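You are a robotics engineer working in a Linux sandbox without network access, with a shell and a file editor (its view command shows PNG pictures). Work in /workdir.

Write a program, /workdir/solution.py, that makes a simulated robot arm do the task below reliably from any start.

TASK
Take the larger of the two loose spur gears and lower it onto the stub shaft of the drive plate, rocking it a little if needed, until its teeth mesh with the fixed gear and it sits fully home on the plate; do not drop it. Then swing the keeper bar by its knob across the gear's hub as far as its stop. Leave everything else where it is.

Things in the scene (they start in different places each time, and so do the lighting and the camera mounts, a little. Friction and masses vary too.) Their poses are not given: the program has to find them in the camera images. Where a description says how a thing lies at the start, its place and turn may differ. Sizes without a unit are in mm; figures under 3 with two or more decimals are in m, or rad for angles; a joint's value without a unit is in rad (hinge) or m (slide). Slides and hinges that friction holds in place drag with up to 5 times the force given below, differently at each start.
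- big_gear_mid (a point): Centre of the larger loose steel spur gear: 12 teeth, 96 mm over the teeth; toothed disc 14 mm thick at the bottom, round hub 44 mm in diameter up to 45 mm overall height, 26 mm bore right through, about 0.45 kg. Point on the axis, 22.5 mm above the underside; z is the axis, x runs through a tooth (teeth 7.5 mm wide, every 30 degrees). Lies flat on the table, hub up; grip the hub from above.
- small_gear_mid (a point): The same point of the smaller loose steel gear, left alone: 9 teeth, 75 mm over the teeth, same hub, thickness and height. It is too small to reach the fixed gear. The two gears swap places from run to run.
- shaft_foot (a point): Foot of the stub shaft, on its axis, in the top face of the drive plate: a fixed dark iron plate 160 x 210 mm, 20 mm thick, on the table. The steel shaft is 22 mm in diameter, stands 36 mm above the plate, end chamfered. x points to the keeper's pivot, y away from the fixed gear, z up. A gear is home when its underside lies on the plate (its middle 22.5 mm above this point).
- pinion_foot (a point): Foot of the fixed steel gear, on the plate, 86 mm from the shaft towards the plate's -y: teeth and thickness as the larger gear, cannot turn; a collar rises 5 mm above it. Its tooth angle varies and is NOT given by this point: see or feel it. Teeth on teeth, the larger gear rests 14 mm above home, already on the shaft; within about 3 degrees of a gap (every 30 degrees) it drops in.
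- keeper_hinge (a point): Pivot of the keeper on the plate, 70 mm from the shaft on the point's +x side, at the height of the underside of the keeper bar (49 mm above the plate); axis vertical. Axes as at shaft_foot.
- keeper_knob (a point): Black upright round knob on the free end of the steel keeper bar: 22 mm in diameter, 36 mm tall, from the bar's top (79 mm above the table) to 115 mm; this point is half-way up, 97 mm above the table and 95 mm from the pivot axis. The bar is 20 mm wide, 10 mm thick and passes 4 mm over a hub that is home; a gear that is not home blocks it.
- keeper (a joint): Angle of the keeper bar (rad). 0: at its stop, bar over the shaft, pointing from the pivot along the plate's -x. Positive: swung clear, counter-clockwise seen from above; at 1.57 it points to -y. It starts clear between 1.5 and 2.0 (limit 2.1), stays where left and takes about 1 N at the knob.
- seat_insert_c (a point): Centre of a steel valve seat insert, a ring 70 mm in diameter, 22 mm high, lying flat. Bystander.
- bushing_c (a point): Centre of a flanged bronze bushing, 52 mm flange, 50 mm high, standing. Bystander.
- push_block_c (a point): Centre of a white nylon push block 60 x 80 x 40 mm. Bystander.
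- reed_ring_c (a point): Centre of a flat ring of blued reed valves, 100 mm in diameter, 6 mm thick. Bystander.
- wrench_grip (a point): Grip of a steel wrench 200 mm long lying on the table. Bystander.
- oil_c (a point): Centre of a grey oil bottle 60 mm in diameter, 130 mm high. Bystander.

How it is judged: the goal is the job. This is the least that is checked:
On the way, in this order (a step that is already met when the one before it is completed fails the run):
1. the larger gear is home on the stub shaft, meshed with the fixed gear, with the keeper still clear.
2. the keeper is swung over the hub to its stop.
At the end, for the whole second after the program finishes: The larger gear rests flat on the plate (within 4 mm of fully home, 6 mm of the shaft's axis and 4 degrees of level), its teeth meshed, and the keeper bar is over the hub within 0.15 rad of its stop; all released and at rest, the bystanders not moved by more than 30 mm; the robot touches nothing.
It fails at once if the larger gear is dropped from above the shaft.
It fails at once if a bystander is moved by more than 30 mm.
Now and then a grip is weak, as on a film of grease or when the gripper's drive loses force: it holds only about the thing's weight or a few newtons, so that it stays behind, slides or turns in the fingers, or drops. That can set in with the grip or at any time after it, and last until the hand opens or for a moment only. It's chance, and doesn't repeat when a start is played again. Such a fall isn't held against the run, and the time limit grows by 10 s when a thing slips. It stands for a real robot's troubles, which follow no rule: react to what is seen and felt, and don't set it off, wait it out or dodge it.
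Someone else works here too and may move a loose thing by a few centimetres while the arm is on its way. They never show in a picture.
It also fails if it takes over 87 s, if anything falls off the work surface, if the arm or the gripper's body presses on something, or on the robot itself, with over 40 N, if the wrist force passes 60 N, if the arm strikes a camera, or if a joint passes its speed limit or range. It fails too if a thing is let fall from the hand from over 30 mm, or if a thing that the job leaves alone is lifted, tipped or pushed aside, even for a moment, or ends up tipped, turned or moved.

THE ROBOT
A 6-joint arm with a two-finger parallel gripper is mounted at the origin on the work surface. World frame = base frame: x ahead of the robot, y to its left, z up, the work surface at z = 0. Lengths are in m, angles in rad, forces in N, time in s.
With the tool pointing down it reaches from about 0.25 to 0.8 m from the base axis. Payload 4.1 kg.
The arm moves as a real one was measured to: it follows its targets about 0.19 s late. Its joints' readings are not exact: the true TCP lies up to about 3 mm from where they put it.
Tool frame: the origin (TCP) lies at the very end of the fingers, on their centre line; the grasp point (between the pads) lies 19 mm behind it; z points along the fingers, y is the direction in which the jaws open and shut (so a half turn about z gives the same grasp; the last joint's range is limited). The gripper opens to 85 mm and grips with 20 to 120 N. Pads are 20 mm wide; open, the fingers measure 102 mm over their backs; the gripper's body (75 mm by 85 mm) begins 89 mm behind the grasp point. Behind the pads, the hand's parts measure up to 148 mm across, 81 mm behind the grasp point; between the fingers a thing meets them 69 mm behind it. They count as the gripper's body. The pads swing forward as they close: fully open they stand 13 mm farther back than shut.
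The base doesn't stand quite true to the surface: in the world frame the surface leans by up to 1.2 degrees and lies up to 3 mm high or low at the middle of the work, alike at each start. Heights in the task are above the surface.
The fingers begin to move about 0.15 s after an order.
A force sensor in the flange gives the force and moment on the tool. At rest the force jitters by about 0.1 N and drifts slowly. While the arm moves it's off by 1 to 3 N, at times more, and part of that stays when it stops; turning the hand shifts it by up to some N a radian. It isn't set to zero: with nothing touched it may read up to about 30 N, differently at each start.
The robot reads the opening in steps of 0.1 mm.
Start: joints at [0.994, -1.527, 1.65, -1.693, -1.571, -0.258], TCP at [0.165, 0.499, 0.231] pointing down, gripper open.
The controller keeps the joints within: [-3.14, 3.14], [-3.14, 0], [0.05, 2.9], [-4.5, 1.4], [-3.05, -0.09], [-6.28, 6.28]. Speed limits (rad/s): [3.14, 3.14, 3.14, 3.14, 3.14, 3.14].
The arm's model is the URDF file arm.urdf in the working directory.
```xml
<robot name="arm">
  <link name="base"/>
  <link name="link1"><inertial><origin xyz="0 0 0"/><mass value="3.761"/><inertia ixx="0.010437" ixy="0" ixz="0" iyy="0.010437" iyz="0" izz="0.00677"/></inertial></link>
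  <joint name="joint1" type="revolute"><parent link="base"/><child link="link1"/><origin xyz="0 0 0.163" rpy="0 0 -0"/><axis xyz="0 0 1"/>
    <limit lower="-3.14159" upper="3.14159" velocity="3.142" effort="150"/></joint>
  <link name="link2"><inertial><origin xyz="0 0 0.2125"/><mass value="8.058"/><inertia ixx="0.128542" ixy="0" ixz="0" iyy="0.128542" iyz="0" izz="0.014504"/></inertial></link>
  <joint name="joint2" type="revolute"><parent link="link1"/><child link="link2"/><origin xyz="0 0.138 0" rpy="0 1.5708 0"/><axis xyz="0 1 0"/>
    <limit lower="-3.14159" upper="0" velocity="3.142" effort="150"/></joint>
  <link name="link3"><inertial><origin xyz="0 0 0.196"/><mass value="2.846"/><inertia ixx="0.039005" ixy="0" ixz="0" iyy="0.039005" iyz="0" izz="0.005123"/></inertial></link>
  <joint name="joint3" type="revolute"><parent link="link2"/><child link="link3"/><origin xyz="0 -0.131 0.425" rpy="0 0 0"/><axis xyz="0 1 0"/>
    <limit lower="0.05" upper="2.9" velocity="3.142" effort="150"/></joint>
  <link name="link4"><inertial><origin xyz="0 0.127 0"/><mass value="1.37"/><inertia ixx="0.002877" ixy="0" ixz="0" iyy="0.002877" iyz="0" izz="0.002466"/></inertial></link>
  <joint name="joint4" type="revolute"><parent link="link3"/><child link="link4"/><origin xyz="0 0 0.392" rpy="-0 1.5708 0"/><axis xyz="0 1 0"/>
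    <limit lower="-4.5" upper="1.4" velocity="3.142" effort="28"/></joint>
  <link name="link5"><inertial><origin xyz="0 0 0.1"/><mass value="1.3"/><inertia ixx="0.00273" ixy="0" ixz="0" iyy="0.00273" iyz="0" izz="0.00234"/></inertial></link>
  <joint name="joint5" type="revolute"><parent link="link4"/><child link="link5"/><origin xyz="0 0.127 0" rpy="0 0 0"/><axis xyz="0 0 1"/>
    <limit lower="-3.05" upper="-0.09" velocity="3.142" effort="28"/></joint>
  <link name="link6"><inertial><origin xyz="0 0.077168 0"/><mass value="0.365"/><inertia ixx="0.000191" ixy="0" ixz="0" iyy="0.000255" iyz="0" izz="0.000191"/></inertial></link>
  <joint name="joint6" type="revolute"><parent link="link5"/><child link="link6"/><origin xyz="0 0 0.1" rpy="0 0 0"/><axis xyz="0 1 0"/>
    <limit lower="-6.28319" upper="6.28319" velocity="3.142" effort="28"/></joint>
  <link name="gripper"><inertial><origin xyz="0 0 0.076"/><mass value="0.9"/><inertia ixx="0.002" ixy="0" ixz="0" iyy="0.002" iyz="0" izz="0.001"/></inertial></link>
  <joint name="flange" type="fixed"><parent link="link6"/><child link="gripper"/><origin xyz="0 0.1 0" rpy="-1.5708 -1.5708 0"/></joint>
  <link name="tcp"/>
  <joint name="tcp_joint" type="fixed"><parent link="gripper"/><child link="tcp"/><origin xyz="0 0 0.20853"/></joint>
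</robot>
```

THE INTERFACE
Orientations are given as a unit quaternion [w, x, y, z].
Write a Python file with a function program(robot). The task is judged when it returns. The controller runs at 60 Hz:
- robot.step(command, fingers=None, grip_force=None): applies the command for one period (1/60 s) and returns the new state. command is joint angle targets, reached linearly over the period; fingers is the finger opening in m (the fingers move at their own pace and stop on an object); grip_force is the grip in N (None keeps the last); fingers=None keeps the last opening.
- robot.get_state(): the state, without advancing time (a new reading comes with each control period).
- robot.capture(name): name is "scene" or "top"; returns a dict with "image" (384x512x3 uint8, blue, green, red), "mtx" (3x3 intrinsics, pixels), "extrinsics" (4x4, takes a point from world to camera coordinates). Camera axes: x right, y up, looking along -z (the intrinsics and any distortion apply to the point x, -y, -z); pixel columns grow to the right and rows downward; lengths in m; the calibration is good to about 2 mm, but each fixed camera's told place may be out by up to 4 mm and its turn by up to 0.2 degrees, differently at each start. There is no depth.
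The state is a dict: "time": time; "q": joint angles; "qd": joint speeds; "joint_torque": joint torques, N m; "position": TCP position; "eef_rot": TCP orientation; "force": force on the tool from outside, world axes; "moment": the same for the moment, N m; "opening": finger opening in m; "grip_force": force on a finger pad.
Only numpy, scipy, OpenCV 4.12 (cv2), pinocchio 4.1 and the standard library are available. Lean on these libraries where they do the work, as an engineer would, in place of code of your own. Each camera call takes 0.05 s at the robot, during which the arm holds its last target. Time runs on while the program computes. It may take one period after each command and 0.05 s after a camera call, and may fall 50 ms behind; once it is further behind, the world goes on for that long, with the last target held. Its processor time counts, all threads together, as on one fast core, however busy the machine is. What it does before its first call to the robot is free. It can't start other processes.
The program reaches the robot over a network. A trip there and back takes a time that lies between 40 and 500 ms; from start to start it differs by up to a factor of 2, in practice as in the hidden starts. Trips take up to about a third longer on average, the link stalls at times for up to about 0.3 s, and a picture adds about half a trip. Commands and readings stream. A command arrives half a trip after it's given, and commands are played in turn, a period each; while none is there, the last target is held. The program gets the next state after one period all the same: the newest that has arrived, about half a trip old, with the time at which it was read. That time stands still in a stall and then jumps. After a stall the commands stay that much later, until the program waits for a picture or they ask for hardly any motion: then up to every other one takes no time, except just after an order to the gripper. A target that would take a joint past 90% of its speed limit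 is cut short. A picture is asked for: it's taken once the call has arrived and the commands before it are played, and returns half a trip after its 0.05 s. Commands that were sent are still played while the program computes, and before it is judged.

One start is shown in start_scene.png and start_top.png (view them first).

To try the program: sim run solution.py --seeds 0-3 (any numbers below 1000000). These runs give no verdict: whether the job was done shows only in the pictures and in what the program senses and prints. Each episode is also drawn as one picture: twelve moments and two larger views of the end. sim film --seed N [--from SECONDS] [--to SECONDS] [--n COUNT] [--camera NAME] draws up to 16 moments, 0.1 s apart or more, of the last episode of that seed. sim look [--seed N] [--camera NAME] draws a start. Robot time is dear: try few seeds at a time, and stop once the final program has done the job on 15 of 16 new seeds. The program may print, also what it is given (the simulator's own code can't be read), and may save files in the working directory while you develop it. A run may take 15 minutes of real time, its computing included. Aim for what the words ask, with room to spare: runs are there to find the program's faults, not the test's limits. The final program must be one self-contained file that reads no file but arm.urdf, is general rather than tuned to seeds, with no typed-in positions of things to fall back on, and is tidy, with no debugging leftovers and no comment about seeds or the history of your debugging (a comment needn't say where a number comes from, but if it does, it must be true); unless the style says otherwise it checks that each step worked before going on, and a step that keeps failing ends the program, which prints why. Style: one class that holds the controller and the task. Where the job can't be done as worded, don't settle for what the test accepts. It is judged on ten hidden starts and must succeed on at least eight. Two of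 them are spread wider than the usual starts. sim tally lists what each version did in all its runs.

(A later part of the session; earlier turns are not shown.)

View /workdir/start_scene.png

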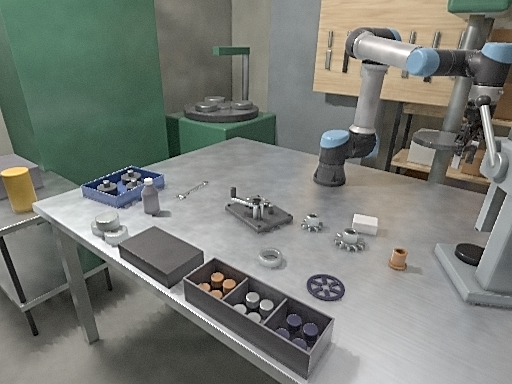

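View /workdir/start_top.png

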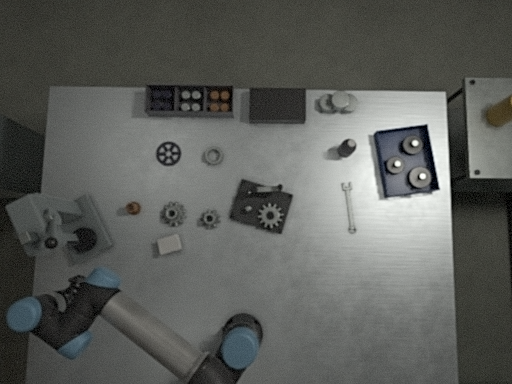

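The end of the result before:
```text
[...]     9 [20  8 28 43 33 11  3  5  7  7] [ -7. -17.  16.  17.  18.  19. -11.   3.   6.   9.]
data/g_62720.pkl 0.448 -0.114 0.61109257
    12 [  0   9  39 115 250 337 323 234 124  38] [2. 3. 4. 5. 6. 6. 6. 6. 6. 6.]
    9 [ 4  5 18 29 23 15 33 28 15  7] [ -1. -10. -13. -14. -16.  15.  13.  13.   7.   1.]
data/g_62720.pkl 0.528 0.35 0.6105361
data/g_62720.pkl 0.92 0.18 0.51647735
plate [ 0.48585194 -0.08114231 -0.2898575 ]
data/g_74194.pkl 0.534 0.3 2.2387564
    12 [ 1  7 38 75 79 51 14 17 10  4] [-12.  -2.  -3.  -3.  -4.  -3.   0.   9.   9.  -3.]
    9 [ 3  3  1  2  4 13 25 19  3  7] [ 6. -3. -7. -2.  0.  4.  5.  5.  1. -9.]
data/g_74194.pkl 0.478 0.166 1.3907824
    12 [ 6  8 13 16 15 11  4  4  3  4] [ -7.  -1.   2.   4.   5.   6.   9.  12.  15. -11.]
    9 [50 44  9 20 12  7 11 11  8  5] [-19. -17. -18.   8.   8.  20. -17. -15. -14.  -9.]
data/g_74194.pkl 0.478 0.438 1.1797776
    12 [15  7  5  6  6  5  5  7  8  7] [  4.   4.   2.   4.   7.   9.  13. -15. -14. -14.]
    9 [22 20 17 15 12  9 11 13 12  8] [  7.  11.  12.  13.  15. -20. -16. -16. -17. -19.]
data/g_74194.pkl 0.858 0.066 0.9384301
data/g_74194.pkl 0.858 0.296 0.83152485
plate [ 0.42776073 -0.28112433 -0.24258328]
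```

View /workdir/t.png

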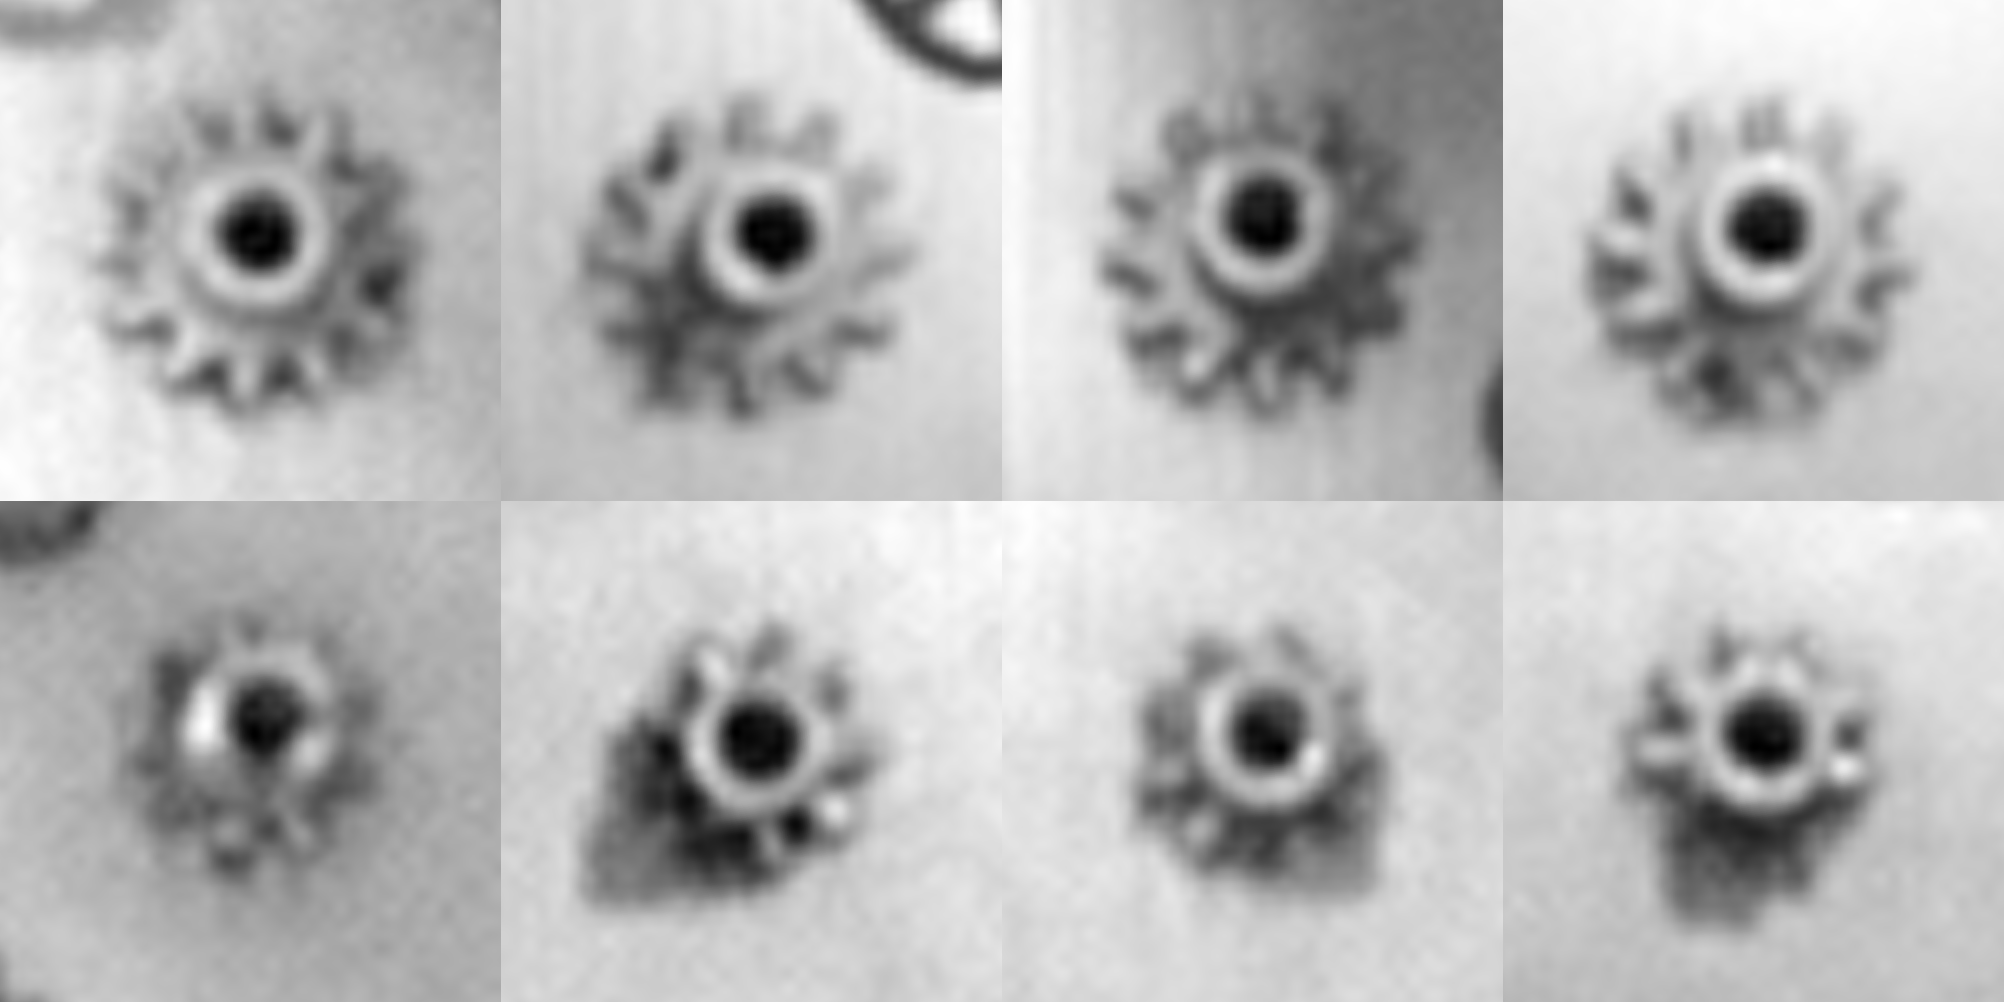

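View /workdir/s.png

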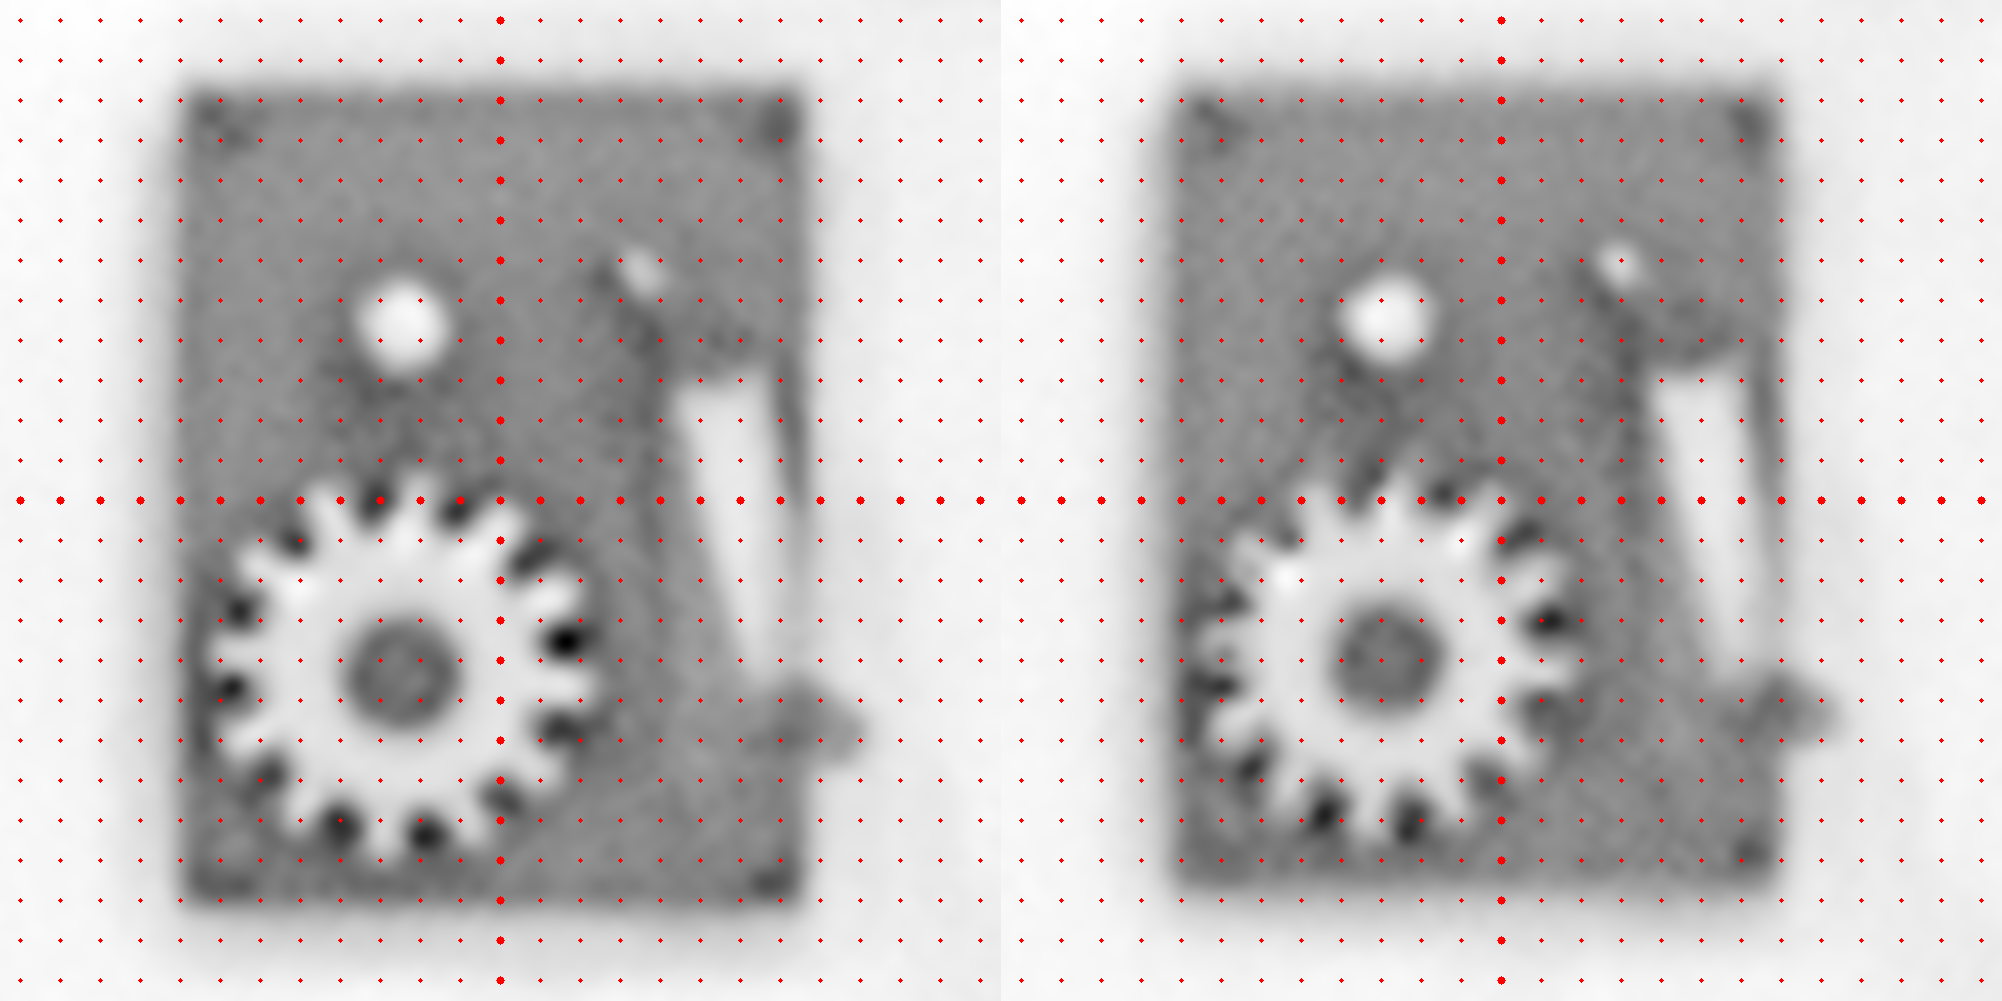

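```bash
cd /workdir; cat > exp.py <<'E'
import numpy as np, pinocchio as pin, pickle
def program(robot):
    m=pin.buildModelFromUrdf('arm.urdf'); d=m.createData(); fid=m.getFrameId('tcp')
    S={'s':robot.get_state()}; S['q']=S['s']['q'].copy(); log=[]; S['tag']=''; S['f']=.085; pics=[]
    S['p']=np.r_[S['s']['position'],np.radians(-18.26)]
    def step(p,f=None):
        c,s=np.cos(p[3]),np.sin(p[3]); T=pin.SE3(np.array([[-s,c,0],[c,s,0],[0,0,-1.]]),p[:3].copy()); q=S['q']
        for i in range(3):
            pin.framesForwardKinematics(m,d,q); e=pin.log6(d.oMf[fid].actInv(T)).vector
            q=q+np.linalg.solve(pin.computeFrameJacobian(m,d,q,fid),e)
        if f is not None: S['f']=f
        S['q']=q;S['p']=p; S['s']=robot.step(q,f,20); log.append(dict(S['s'],cmd=p,f=S['f'],tag=S['tag']))
    def move(p,T,f=None):
        a=S['p']
        for u in np.linspace(0,1,int(T*60)): step(a+(np.array(p)-a)*u**3*(10-15*u+6*u*u),f); f=None
    def wait(T,f=None): move(S['p'],T,f)
    def touch(v,zmin):
        f0=S['s']['force']
        while S['p'][2]>zmin and S['s']['force'][2]-f0[2]<5: step(S['p']-[0,0,v/60,0])
        p=S['p'].copy(); p[2]=S['s']['position'][2]; print('touch',p[2]); step(p); wait(.7); return p[2]
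    a=-.2899; R=np.array([[np.cos(a),-np.sin(a)],[np.sin(a),np.cos(a)]]); x,y=np.array([.48585,-.08114])+R@[-.025,.042]
    S['tag']='go'; move([.3,.25,.23,a],1.5,0); move([x,y,.15,a+np.pi/4],1.5); move([x,y,.068,a+np.pi/4],1); wait(.5)
    S['tag']='t1'; z=touch(.003,.04); move([x,y,z+.005,a+np.pi/4],.4); wait(.4)
    S['tag']='t2'; touch(.006,.04); move([x,y,z+.005,a+np.pi/4],.4); S['tag']='open'; wait(1,.052)
    move([x,y,z-.018,a+np.pi/4],1); wait(.4)
    for k in (1,3):
        S['tag']='r%d'%k; move([x,y,z-.018,a+k*np.pi/4],1.3); wait(.4); S['tag']='c%d'%k
        pics.append([robot.capture(n) for n in('top','scene')]); wait(.2)
        f0=S['s']['force']
        while S['f']>.015 and np.linalg.norm(S['s']['force']-f0)<2: step(S['p'],S['f']-.015/60)
        wait(.8); wait(.7,.052)
    move([x,y,.15,a+3*np.pi/4],1); wait(.5)
    pickle.dump((log,pics),open('data/exp.pkl','wb'))
E
sim run exp.py --seeds 0; python3 -c "import matplotlib; print(matplotlib.__version__)"
cat > pe.py <<'E'
import pickle,numpy as np
np.set_printoptions(precision=2,suppress=True,linewidth=200)
L,P=pickle.load(open('data/exp.pkl','rb')); f0=L[0]['force']; m0=L[0]['moment']
last=None
for i,s in enumerate(L):
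    if i%20==0 or (i%2==0 and s['tag']!='go' and np.linalg.norm(s['force']-last)>.9):
        last=s['force']; print(i,s['tag'],'%.2f'%s['time'],'z %.2f'%(s['cmd'][2]*1e3),(s['position']-s['cmd'][:3])*1e3,s['force']-f0,s['moment']-m0,'%.1f %.1f %.1f'%(s['f']*1e3,s['opening']*1e3,s['grip_force']))
E
python3 pe.py
```

```text
seed 0: ran (28.98 s)
  peaks (forces smoothed over 0.04 s; joint_speed as a share of its limit): {'wrist_N': 34.83, 'joint_speed': 0.69}
  printed:
    touch 0.05670778522373758
    touch 0.056680823237969684
seed 0 drawn, picture: /workdir/pics/film_5_0.png
1 run
0 go 0.00 z 231.15 [0. 0. 0.] [0. 0. 0.] [0. 0. 0.] 0.0 85.4 0.0
20 go 0.27 z 231.06 [-10.31  18.93   0.1 ] [-0.19  0.17 -0.33] [0.05 0.01 0.01] 0.0 74.5 0.0
40 go 0.65 z 230.69 [-38.66  71.5    0.39] [-0.93  1.94  0.15] [ 0.13  0.06 -0.01] 0.0 17.0 0.0
60 go 0.99 z 230.23 [-43.73  83.28   0.88] [-0.36  0.85 -0.45] [ 0.04  0.   -0.01] 0.0 0.0 0.0
80 go 1.32 z 230.01 [-20.35  39.78   0.42] [-0.68 -0.2  -0.25] [-0.09 -0.03 -0.  ] 0.0 0.0 0.0
100 go 1.66 z 229.05 [-3.73  6.77  0.99] [ 0.14  0.2  -0.04] [-0.01 -0.02  0.  ] 0.0 0.0 0.0
120 go 1.99 z 212.76 [-29.27  48.11  13.55] [-1.13  1.59  0.26] [ 0.14  0.09 -0.01] 0.0 0.0 0.0
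140 go 2.33 z 180.82 [-51.55  87.49  24.5 ] [-2.63  1.76  0.54] [0.13 0.11 0.02] 0.0 0.0 0.0
160 go 2.66 z 155.50 [-38.17  66.55  18.75] [-4.48 -0.49 -0.12] [0.06 0.07 0.04] 0.0 0.0 0.0
180 go 2.99 z 150.00 [-7.67 13.39  3.74] [-6.03 -2.33 -0.22] [0.03 0.11 0.02] 0.0 0.0 0.0
200 go 3.33 z 132.10 [-0.23  0.47 16.38] [-6.28 -1.48  0.48] [0.15 0.17 0.04] 0.0 0.0 0.0
220 go 3.65 z 83.86 [ 0.31 -0.09 35.9 ] [-6.74 -1.29  0.15] [0.16 0.17 0.04] 0.0 0.0 0.0
240 go 3.99 z 68.00 [ 0.02 -0.02  9.26] [-6.51 -0.76  0.12] [0.15 0.16 0.01] 0.0 0.0 0.0
260 go 4.33 z 68.00 [-0.02  0.01  0.34] [-6.37 -1.33 -0.08] [0.14 0.17 0.03] 0.0 0.0 0.0
280 t1 4.66 z 67.45 [0.   0.01 0.53] [-6.31 -1.41  0.24] [0.15 0.16 0.02] 0.0 0.0 0.0
300 t1 4.99 z 66.45 [-0.   -0.01  0.73] [-6.22 -1.51  0.2 ] [0.13 0.18 0.02] 0.0 0.0 0.0
320 t1 5.33 z 65.45 [-0.   -0.    0.75] [-6.37 -1.39  0.08] [0.14 0.16 0.04] 0.0 0.0 0.0
340 t1 5.66 z 64.45 [-0.    0.    0.74] [-6.24 -1.4   0.18] [0.15 0.17 0.02] 0.0 0.0 0.0
360 t1 5.99 z 63.45 [-0.   -0.01  0.74] [-6.27 -1.1   0.11] [0.15 0.17 0.02] 0.0 0.0 0.0
380 t1 6.33 z 62.45 [0.   0.   0.74] [-6.38 -1.52  0.28] [0.17 0.18 0.05] 0.0 0.0 0.0
400 t1 6.65 z 61.45 [-0.    0.    0.77] [-6.35 -1.34  0.13] [0.14 0.18 0.04] 0.0 0.0 0.0
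420 t1 6.99 z 60.45 [-0.   -0.    0.75] [-6.26 -1.1   0.35] [0.16 0.18 0.04] 0.0 0.0 0.0
440 t1 7.33 z 59.45 [-0.   -0.    0.75] [-6.23 -1.12  0.3 ] [0.16 0.18 0.03] 0.0 0.0 0.0
460 t1 7.66 z 58.45 [ 0.01 -0.01  0.75] [-6.21 -1.06  0.16] [0.14 0.17 0.03] 0.0 0.0 0.0
480 t1 7.98 z 57.45 [0.   0.01 0.77] [-6.15 -1.27  0.07] [0.13 0.17 0.03] 0.0 0.0 0.0
500 t1 8.32 z 56.45 [ 0.   -0.    0.74] [-6.28 -1.61  0.45] [0.15 0.17 0.04] 0.0 0.0 0.0
510 t1 8.49 z 55.95 [ 0.03 -0.01  0.78] [-7.2  -0.78  3.52] [0.3  0.49 0.02] 0.0 -0.0 1.6
512 t1 8.52 z 55.85 [0.05 0.   0.86] [-8.37 -0.45  5.37] [0.41 0.78 0.03] 0.0 -0.0 2.6
514 t1 8.56 z 56.71 [ 0.07  0.01 -0.03] [-9.4   0.11  8.37] [0.54 1.17 0.02] 0.0 -0.0 3.9
516 t1 8.58 z 56.71 [ 0.08 -0.   -0.05] [-10.28   0.5    9.85] [0.64 1.42 0.03] 0.0 -0.0 4.8
518 t1 8.62 z 56.71 [ 0.09  0.   -0.07] [-11.48   0.54  12.54] [0.75 1.79 0.04] 0.0 -0.0 6.1
520 t1 8.65 z 56.71 [ 0.11  0.02 -0.07] [-11.7    0.53  12.62] [0.77 1.87 0.03] 0.0 -0.0 6.2
522 t1 8.69 z 56.71 [ 0.08  0.01 -0.04] [-10.28   0.08   8.75] [0.55 1.37 0.04] 0.0 -0.0 4.2
524 t1 8.72 z 56.71 [ 0.07  0.01 -0.01] [-9.07 -0.31  6.42] [0.43 1.06 0.03] 0.0 -0.0 3.0
526 t1 8.76 z 56.71 [0.06 0.   0.01] [-8.36 -0.43  4.93] [0.37 0.82 0.02] 0.0 -0.0 2.3
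528 t1 8.78 z 56.71 [0.04 0.   0.01] [-7.94 -0.6   3.96] [0.32 0.7  0.03] 0.0 -0.0 1.8
530 t1 8.82 z 56.71 [0.04 0.   0.03] [-7.61 -0.88  3.02] [0.28 0.55 0.03] 0.0 -0.0 1.4
536 t1 8.93 z 56.71 [ 0.03 -0.01  0.05] [-7.03 -1.06  2.16] [0.24 0.39 0.04] 0.0 -0.0 0.8
540 t1 8.98 z 56.71 [ 0.03 -0.    0.05] [-6.99 -1.14  1.86] [0.21 0.35 0.03] 0.0 -0.0 0.7
560 t1 9.32 z 56.91 [ 0.02  0.01 -0.14] [-6.79 -1.03  1.47] [0.2  0.32 0.04] 0.0 -0.0 0.6
572 t1 9.53 z 60.86 [-0.04  0.02 -3.85] [-6.17 -1.33  0.04] [0.15 0.16 0.02] 0.0 0.0 0.0
580 t1 9.66 z 61.71 [-0.02  0.   -3.32] [-6.31 -1.78  0.04] [0.13 0.16 0.02] 0.0 0.0 0.0
600 t1 9.99 z 61.71 [ 0.01 -0.01 -0.19] [-6.45 -1.49 -0.  ] [0.13 0.16 0.03] 0.0 0.0 0.0
620 t2 10.32 z 60.01 [ 0.02 -0.01  1.32] [-6.41 -1.45  0.21] [0.13 0.18 0.03] 0.0 0.0 0.0
640 t2 10.66 z 58.01 [ 0.   -0.01  1.48] [-6.02 -1.65  0.26] [0.15 0.16 0.03] 0.0 0.0 0.0
660 t2 10.98 z 56.01 [0.   0.   1.54] [-6.19 -1.3   0.24] [0.16 0.17 0.03] 0.0 0.0 0.0
668 t2 11.12 z 55.21 [0.01 0.01 1.49] [-7.42 -0.77  4.96] [0.36 0.49 0.03] 0.0 -0.0 2.6
670 t2 11.16 z 56.68 [ 0.08 -0.   -0.03] [-10.96   0.41  10.81] [0.69 1.46 0.02] 0.0 -0.0 5.3
672 t2 11.19 z 56.68 [ 0.11  0.01 -0.07] [-12.86   1.16  15.15] [0.89 2.14 0.05] 0.0 -0.0 7.5
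674 t2 11.22 z 56.68 [ 0.13  0.01 -0.11] [-14.54   1.78  18.07] [1.05 2.6  0.03] 0.0 -0.0 9.2
676 t2 11.25 z 56.68 [ 0.17  0.01 -0.14] [-16.45   2.14  22.9 ] [1.24 3.28 0.04] 0.0 0.0 11.5
678 t2 11.29 z 56.68 [ 0.15  0.01 -0.08] [-14.72   1.33  17.29] [1.01 2.67 0.04] 0.0 0.0 8.7
680 t2 11.32 z 56.68 [ 0.14  0.01 -0.05] [-13.2    0.63  13.49] [0.79 2.18 0.04] 0.0 0.0 6.8
682 t2 11.35 z 56.68 [ 0.08  0.02 -0.03] [-11.58   0.27   9.89] [0.64 1.71 0.02] 0.0 0.0 4.9
684 t2 11.39 z 56.68 [ 0.05  0.03 -0.  ] [-10.22  -0.27   7.09] [0.49 1.3  0.04] 0.0 0.0 3.5
686 t2 11.42 z 56.68 [0.04 0.02 0.01] [-9.65 -0.65  5.71] [0.43 1.1  0.03] 0.0 0.0 2.8
688 t2 11.45 z 56.68 [0.03 0.02 0.03] [-9.08 -0.52  4.42] [0.38 0.92 0.04] 0.0 -0.0 2.2
690 t2 11.48 z 56.68 [0.03 0.01 0.04] [-8.45 -0.66  3.47] [0.33 0.74 0.02] 0.0 -0.0 1.8
692 t2 11.53 z 56.68 [0.04 0.   0.06] [-7.87 -1.03  2.86] [0.27 0.56 0.03] 0.0 -0.0 1.4
700 t2 11.66 z 56.68 [0.03 0.   0.07] [-7.33 -1.11  2.03] [0.24 0.4  0.03] 0.0 -0.0 0.9
720 t2 11.99 z 57.53 [ 0.02  0.   -0.78] [-7.07 -0.99  1.73] [0.21 0.37 0.02] 0.0 -0.0 0.8
726 t2 12.08 z 59.80 [ 0.02  0.   -3.  ] [-6.71 -1.4   0.35] [0.15 0.21 0.03] 0.0 -0.0 0.1
740 open 12.32 z 61.71 [-0.    0.   -2.21] [-6.44 -1.08 -0.32] [0.15 0.18 0.03] 52.0 0.0 0.0
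760 open 12.66 z 61.71 [ 0.01  0.   -0.06] [-6.12 -1.07  0.07] [0.14 0.16 0.04] 52.0 25.9 0.0
780 open 12.98 z 61.71 [-0.01 -0.   -0.  ] [-6.41 -1.12 -0.16] [0.14 0.17 0.04] 52.0 51.9 0.0
800 open 13.32 z 61.68 [ 0.01 -0.01  0.05] [-6.14 -1.38 -0.29] [0.15 0.16 0.05] 52.0 51.9 0.0
820 open 13.65 z 54.81 [ 0.04 -0.01  6.05] [-6.43 -1.28 -0.19] [0.15 0.15 0.05] 52.0 51.9 0.0
838 open 13.96 z 42.61 [ 0.04 -0.01  9.64] [-7.34 -1.33  0.94] [0.15 0.19 0.04] 52.0 51.9 0.0
840 open 13.99 z 41.63 [ 0.04 -0.01  9.28] [-6.79 -1.21  0.95] [0.15 0.18 0.02] 52.0 51.9 0.0
856 open 14.26 z 38.71 [-0.03 -0.    2.97] [-6.52 -1.44  0.01] [0.14 0.18 0.02] 52.0 51.9 0.0
860 open 14.32 z 38.71 [-0.03  0.    1.84] [-6.65 -1.23  0.37] [0.14 0.16 0.04] 52.0 51.9 0.0
880 open 14.66 z 38.71 [-0.01  0.01  0.05] [-6.62 -1.49  0.25] [0.13 0.17 0.03] 52.0 51.9 0.0
900 r1 14.99 z 38.71 [ 0.   -0.01  0.01] [-6.17 -1.42  0.31] [0.13 0.18 0.03] 52.0 51.9 0.0
920 r1 15.32 z 38.71 [0.   0.   0.01] [-6.4  -1.47  0.26] [0.13 0.17 0.03] 52.0 51.9 0.0
940 r1 15.66 z 38.71 [-0. -0.  0.] [-6.36 -1.5   0.05] [0.14 0.18 0.04] 52.0 51.9 0.0
960 r1 15.99 z 38.71 [-0.01  0.01 -0.  ] [-6.53 -1.56  0.35] [0.14 0.18 0.04] 52.0 51.9 0.0
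980 r1 16.32 z 38.71 [-0.   -0.01  0.01] [-6.55 -1.53  0.35] [0.14 0.18 0.02] 52.0 51.9 0.0
1000 c1 16.95 z 38.71 [ 0.   -0.01  0.  ] [-6.36 -1.5   0.35] [0.14 0.17 0.04] 50.5 51.9 0.0
1020 c1 17.29 z 38.71 [0.01 0.   0.02] [-6.44 -1.8   0.31] [0.13 0.18 0.02] 45.5 48.8 0.0
1040 c1 17.62 z 38.71 [ 0.01 -0.01  0.01] [-6.41 -1.58  0.24] [0.15 0.17 0.02] 40.5 43.8 0.0
1060 c1 17.96 z 38.71 [ 0.   -0.    0.01] [-6.34 -1.62  0.05] [0.13 0.17 0.03] 35.5 38.9 0.0
1080 c1 18.29 z 38.71 [0.   0.01 0.01] [-6.39 -1.43  0.21] [0.13 0.17 0.03] 30.5 33.9 0.0
1100 c1 18.62 z 38.71 [ 0.   -0.01  0.01] [-6.45 -1.55 -0.02] [0.14 0.18 0.04] 25.5 28.9 0.0
1110 c1 18.79 z 38.71 [-0.04 -0.02 -0.01] [-7.96 -2.22  1.52] [-0.06  0.69  0.03] 23.0 26.4 0.9
1112 c1 18.82 z 38.71 [-0.13 -0.1  -0.01] [-10.14  -2.45   3.81] [-0.19  1.34  0.03] 23.0 25.9 1.9
1114 c1 18.85 z 38.71 [-0.21 -0.15  0.  ] [-11.83  -2.88   5.66] [-0.27  1.87  0.03] 23.0 25.5 2.7
1116 c1 18.89 z 38.71 [-0.35 -0.23  0.01] [-13.98  -3.29   8.01] [-0.44  2.6   0.04] 23.0 25.0 3.9
1118 c1 18.93 z 38.71 [-0.46 -0.31  0.03] [-16.09  -3.8    9.92] [-0.56  3.22  0.01] 23.0 24.4 4.9
1120 c1 18.96 z 38.71 [-0.58 -0.37  0.03] [-18.09  -4.19  11.96] [-0.67  3.85  0.  ] 23.0 24.0 5.9
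1122 c1 18.99 z 38.71 [-0.69 -0.45  0.05] [-20.21  -4.75  13.76] [-0.79  4.51  0.02] 23.0 23.5 6.9
1140 c1 19.28 z 38.71 [-0.84 -0.52  0.06] [-20.5   -4.62  13.69] [-0.84  4.59  0.01] 23.0 23.2 7.1
1160 c1 19.62 z 38.71 [-0.83 -0.52  0.08] [-20.28  -4.58  13.76] [-0.82  4.58  0.04] 52.0 23.2 7.1
1172 c1 19.82 z 38.71 [-0.76 -0.47  0.07] [-10.5   -1.94   3.  ] [0.05 1.38 0.01] 52.0 24.5 1.8
1174 c1 19.85 z 38.71 [-0.34 -0.22  0.09] [-6.36 -1.51 -0.07] [0.15 0.14 0.04] 52.0 27.9 0.0
1180 c1 19.95 z 38.71 [ 0.   -0.02  0.04] [-6.5  -1.5   0.27] [0.16 0.17 0.03] 52.0 42.8 0.0
1200 c1 20.28 z 38.71 [-0.   -0.    0.01] [-6.53 -1.48  0.22] [0.13 0.17 0.02] 52.0 51.9 0.0
1220 r3 20.62 z 38.71 [ 0.   -0.01  0.01] [-6.3  -1.35 -0.15] [0.16 0.18 0.04] 52.0 51.9 0.0
1228 r3 20.75 z 38.71 [0.   0.   0.01] [-7.25 -1.72 -0.01] [0.15 0.2  0.03] 52.0 51.9 0.0
1234 r3 20.86 z 38.71 [0.   0.01 0.01] [-7.33 -2.63  0.33] [0.14 0.23 0.04] 52.0 51.9 0.0
1238 r3 20.93 z 38.71 [-0.   -0.01  0.01] [-8.54 -3.12 -0.63] [0.16 0.24 0.04] 52.0 51.9 0.0
1240 r3 20.96 z 38.71 [ 0.01 -0.    0.02] [-7.87 -3.48  0.4 ] [0.16 0.26 0.04] 52.0 51.9 0.0
1242 r3 20.98 z 38.71 [-0.01 -0.   -0.01] [-8.53 -4.27  0.2 ] [0.15 0.28 0.05] 52.0 51.9 0.0
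1246 r3 21.06 z 38.71 [0.01 0.   0.01] [-9.2  -5.03  0.06] [0.14 0.32 0.08] 52.0 51.9 0.0
1252 r3 21.16 z 38.71 [ 0.   -0.01  0.01] [-9.18 -6.12  0.35] [0.13 0.37 0.09] 52.0 51.9 0.0
1256 r3 21.23 z 38.71 [-0.   -0.01  0.01] [-8.69 -7.68  0.38] [0.1  0.41 0.12] 52.0 51.9 0.0
1260 r3 21.29 z 38.71 [ 0.   -0.    0.01] [-9.82 -7.58 -0.15] [0.09 0.44 0.12] 52.0 51.9 0.0
1262 r3 21.32 z 38.71 [0.   0.01 0.01] [-9.52 -9.23  0.15] [0.07 0.46 0.13] 52.0 51.9 0.0
1270 r3 21.46 z 38.71 [-0.01  0.    0.  ] [ -9.63 -10.59  -0.08] [0.03 0.5  0.17] 52.0 51.9 0.0
1276 r3 21.56 z 38.71 [-0.01  0.    0.  ] [ -9.1  -11.54  -0.33] [-0.01  0.51  0.16] 52.0 51.9 0.0
1280 r3 21.62 z 38.71 [-0.   -0.01  0.  ] [ -8.44 -12.15   0.09] [-0.03  0.5   0.15] 52.0 51.9 0.0
1300 r3 21.96 z 38.71 [0.01 0.01 0.  ] [ -7.97 -12.38   0.24] [-0.04  0.54  0.16] 52.0 51.9 0.0
1320 c3 22.57 z 38.71 [0. 0. 0.] [ -8.34 -12.44   0.31] [-0.06  0.54  0.16] 50.5 51.9 0.0
1340 c3 22.91 z 38.71 [0.01 0.   0.01] [ -8.32 -12.43   0.17] [-0.06  0.52  0.17] 45.5 49.0 0.0
1360 c3 23.25 z 38.71 [ 0.   -0.01  0.01] [ -8.12 -12.55   0.23] [-0.05  0.53  0.16] 40.5 43.8 0.0
1380 c3 23.58 z 38.71 [ 0.   -0.    0.01] [ -8.1  -12.5    0.09] [-0.05  0.52  0.17] 35.5 38.9 0.0
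1400 c3 23.92 z 38.71 [0.   0.   0.01] [ -8.26 -12.68   0.31] [-0.05  0.53  0.15] 30.5 33.9 0.0
1420 c3 24.06 z 38.71 [ 0.01 -0.    0.01] [ -8.23 -12.68   0.21] [-0.07  0.53  0.16] 25.5 32.1 0.0
1440 c3 24.58 z 38.71 [-0.   -0.    0.01] [ -8.06 -12.69   0.21] [-0.05  0.53  0.15] 20.5 27.1 0.0
1442 c3 24.61 z 38.71 [-0.02  0.02 -0.  ] [ -8.96 -11.04   1.83] [0.42 0.86 0.17] 20.0 26.8 0.9
1444 c3 24.64 z 38.71 [-0.06  0.14 -0.01] [-10.7   -9.7    3.94] [0.84 1.31 0.16] 20.0 26.2 1.8
1446 c3 24.68 z 38.71 [-0.12  0.26 -0.  ] [-11.93  -8.42   6.21] [1.29 1.73 0.17] 20.0 25.8 2.8
1448 c3 24.71 z 38.71 [-0.17  0.39  0.01] [-13.61  -7.26   7.99] [1.67 2.18 0.16] 20.0 25.3 3.7
1450 c3 24.74 z 38.71 [-0.23  0.52  0.02] [-15.14  -6.11  10.05] [2.08 2.58 0.16] 20.0 24.8 4.6
1452 c3 24.78 z 38.71 [-0.31  0.7   0.02] [-16.82  -4.37  12.2 ] [2.54 3.1  0.17] 20.0 24.2 5.6
1454 c3 24.81 z 38.71 [-0.34  0.79  0.04] [-17.94  -3.16  13.9 ] [2.9  3.45 0.16] 20.0 23.9 6.4
1456 c3 24.85 z 38.71 [-0.42  0.95  0.06] [-19.27  -1.94  16.  ] [3.35 3.94 0.17] 20.0 23.3 7.4
1458 c3 24.88 z 38.71 [-0.49  1.08  0.05] [-20.57  -0.47  18.2 ] [3.75 4.39 0.17] 20.0 22.8 8.3
1460 c3 24.91 z 38.71 [-0.53  1.2   0.07] [-22.04   0.72  19.86] [4.12 4.75 0.2 ] 20.0 22.4 9.1
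1462 c3 24.95 z 38.71 [-0.61  1.35  0.08] [-23.27   1.91  21.85] [4.56 5.24 0.18] 20.0 21.9 10.1
1464 c3 24.98 z 38.71 [-0.66  1.49  0.1 ] [-24.77   3.22  24.04] [4.96 5.68 0.18] 20.0 21.4 11.1
1466 c3 25.02 z 38.71 [-0.73  1.6   0.11] [-25.61   3.47  25.81] [5.01 5.95 0.18] 20.0 20.9 13.9
1480 c3 25.24 z 38.71 [-0.72  1.61  0.19] [-25.48   3.15  25.21] [4.97 5.92 0.17] 20.0 20.5 18.7
1500 c3 25.58 z 38.71 [-0.73  1.62  0.18] [-25.3    3.28  24.88] [4.97 5.9  0.18] 52.0 20.5 18.7
1512 c3 25.78 z 38.71 [-0.62  1.3   0.13] [ -9.94 -11.68   1.08] [0.2  1.06 0.16] 52.0 24.1 0.8
1514 c3 25.82 z 38.71 [-0.16  0.46  0.18] [ -8.26 -13.16   0.21] [-0.11  0.48  0.17] 52.0 28.9 0.0
1520 c3 25.91 z 38.71 [0.02 0.05 0.07] [ -8.42 -12.61   0.14] [-0.04  0.53  0.17] 52.0 42.6 0.0
1540 c3 26.24 z 40.25 [ 0.    0.01 -1.53] [ -8.41 -12.67   0.1 ] [-0.04  0.53  0.16] 52.0 51.9 0.0
1558 c3 26.54 z 78.68 [ -0.14   0.04 -36.69] [ -8.07 -12.44  -0.92] [-0.05  0.55  0.17] 52.0 51.9 0.0
1560 c3 26.57 z 85.55 [ -0.14   0.04 -41.64] [ -8.14 -12.92  -0.95] [-0.05  0.53  0.15] 52.0 51.9 0.0
1574 c3 26.82 z 131.09 [  0.22  -0.08 -56.17] [ -9.12 -13.    -0.68] [-0.07  0.53  0.18] 52.0 51.9 0.0
1580 c3 26.91 z 143.26 [  0.45  -0.17 -50.86] [ -8.31 -11.9   -0.8 ] [-0.05  0.53  0.17] 52.0 51.9 0.0
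1594 c3 27.15 z 150.00 [  0.62  -0.22 -17.7 ] [ -7.92 -13.09   0.8 ] [-0.05  0.52  0.17] 52.0 51.9 0.0
1598 c3 27.21 z 150.00 [  0.46  -0.16 -13.54] [ -8.62 -12.76   0.29] [-0.04  0.52  0.17] 52.0 51.9 0.0
1600 c3 27.24 z 150.00 [  0.32  -0.11 -11.91] [ -8.11 -12.41  -0.37] [-0.06  0.54  0.17] 52.0 51.9 0.0
1620 c3 27.58 z 150.00 [ 0.06 -0.02 -0.71] [ -8.15 -12.56  -0.03] [-0.06  0.52  0.16] 52.0 51.9 0.0
Traceback (most recent call last):
  File "<string>", line 1, in <module>
    import matplotlib; print(matplotlib.__version__)
    ^^^^^^^^^^^^^^^^^
ModuleNotFoundError: No module named 'matplotlib'
```

View /workdir/pics/film_5_0.png

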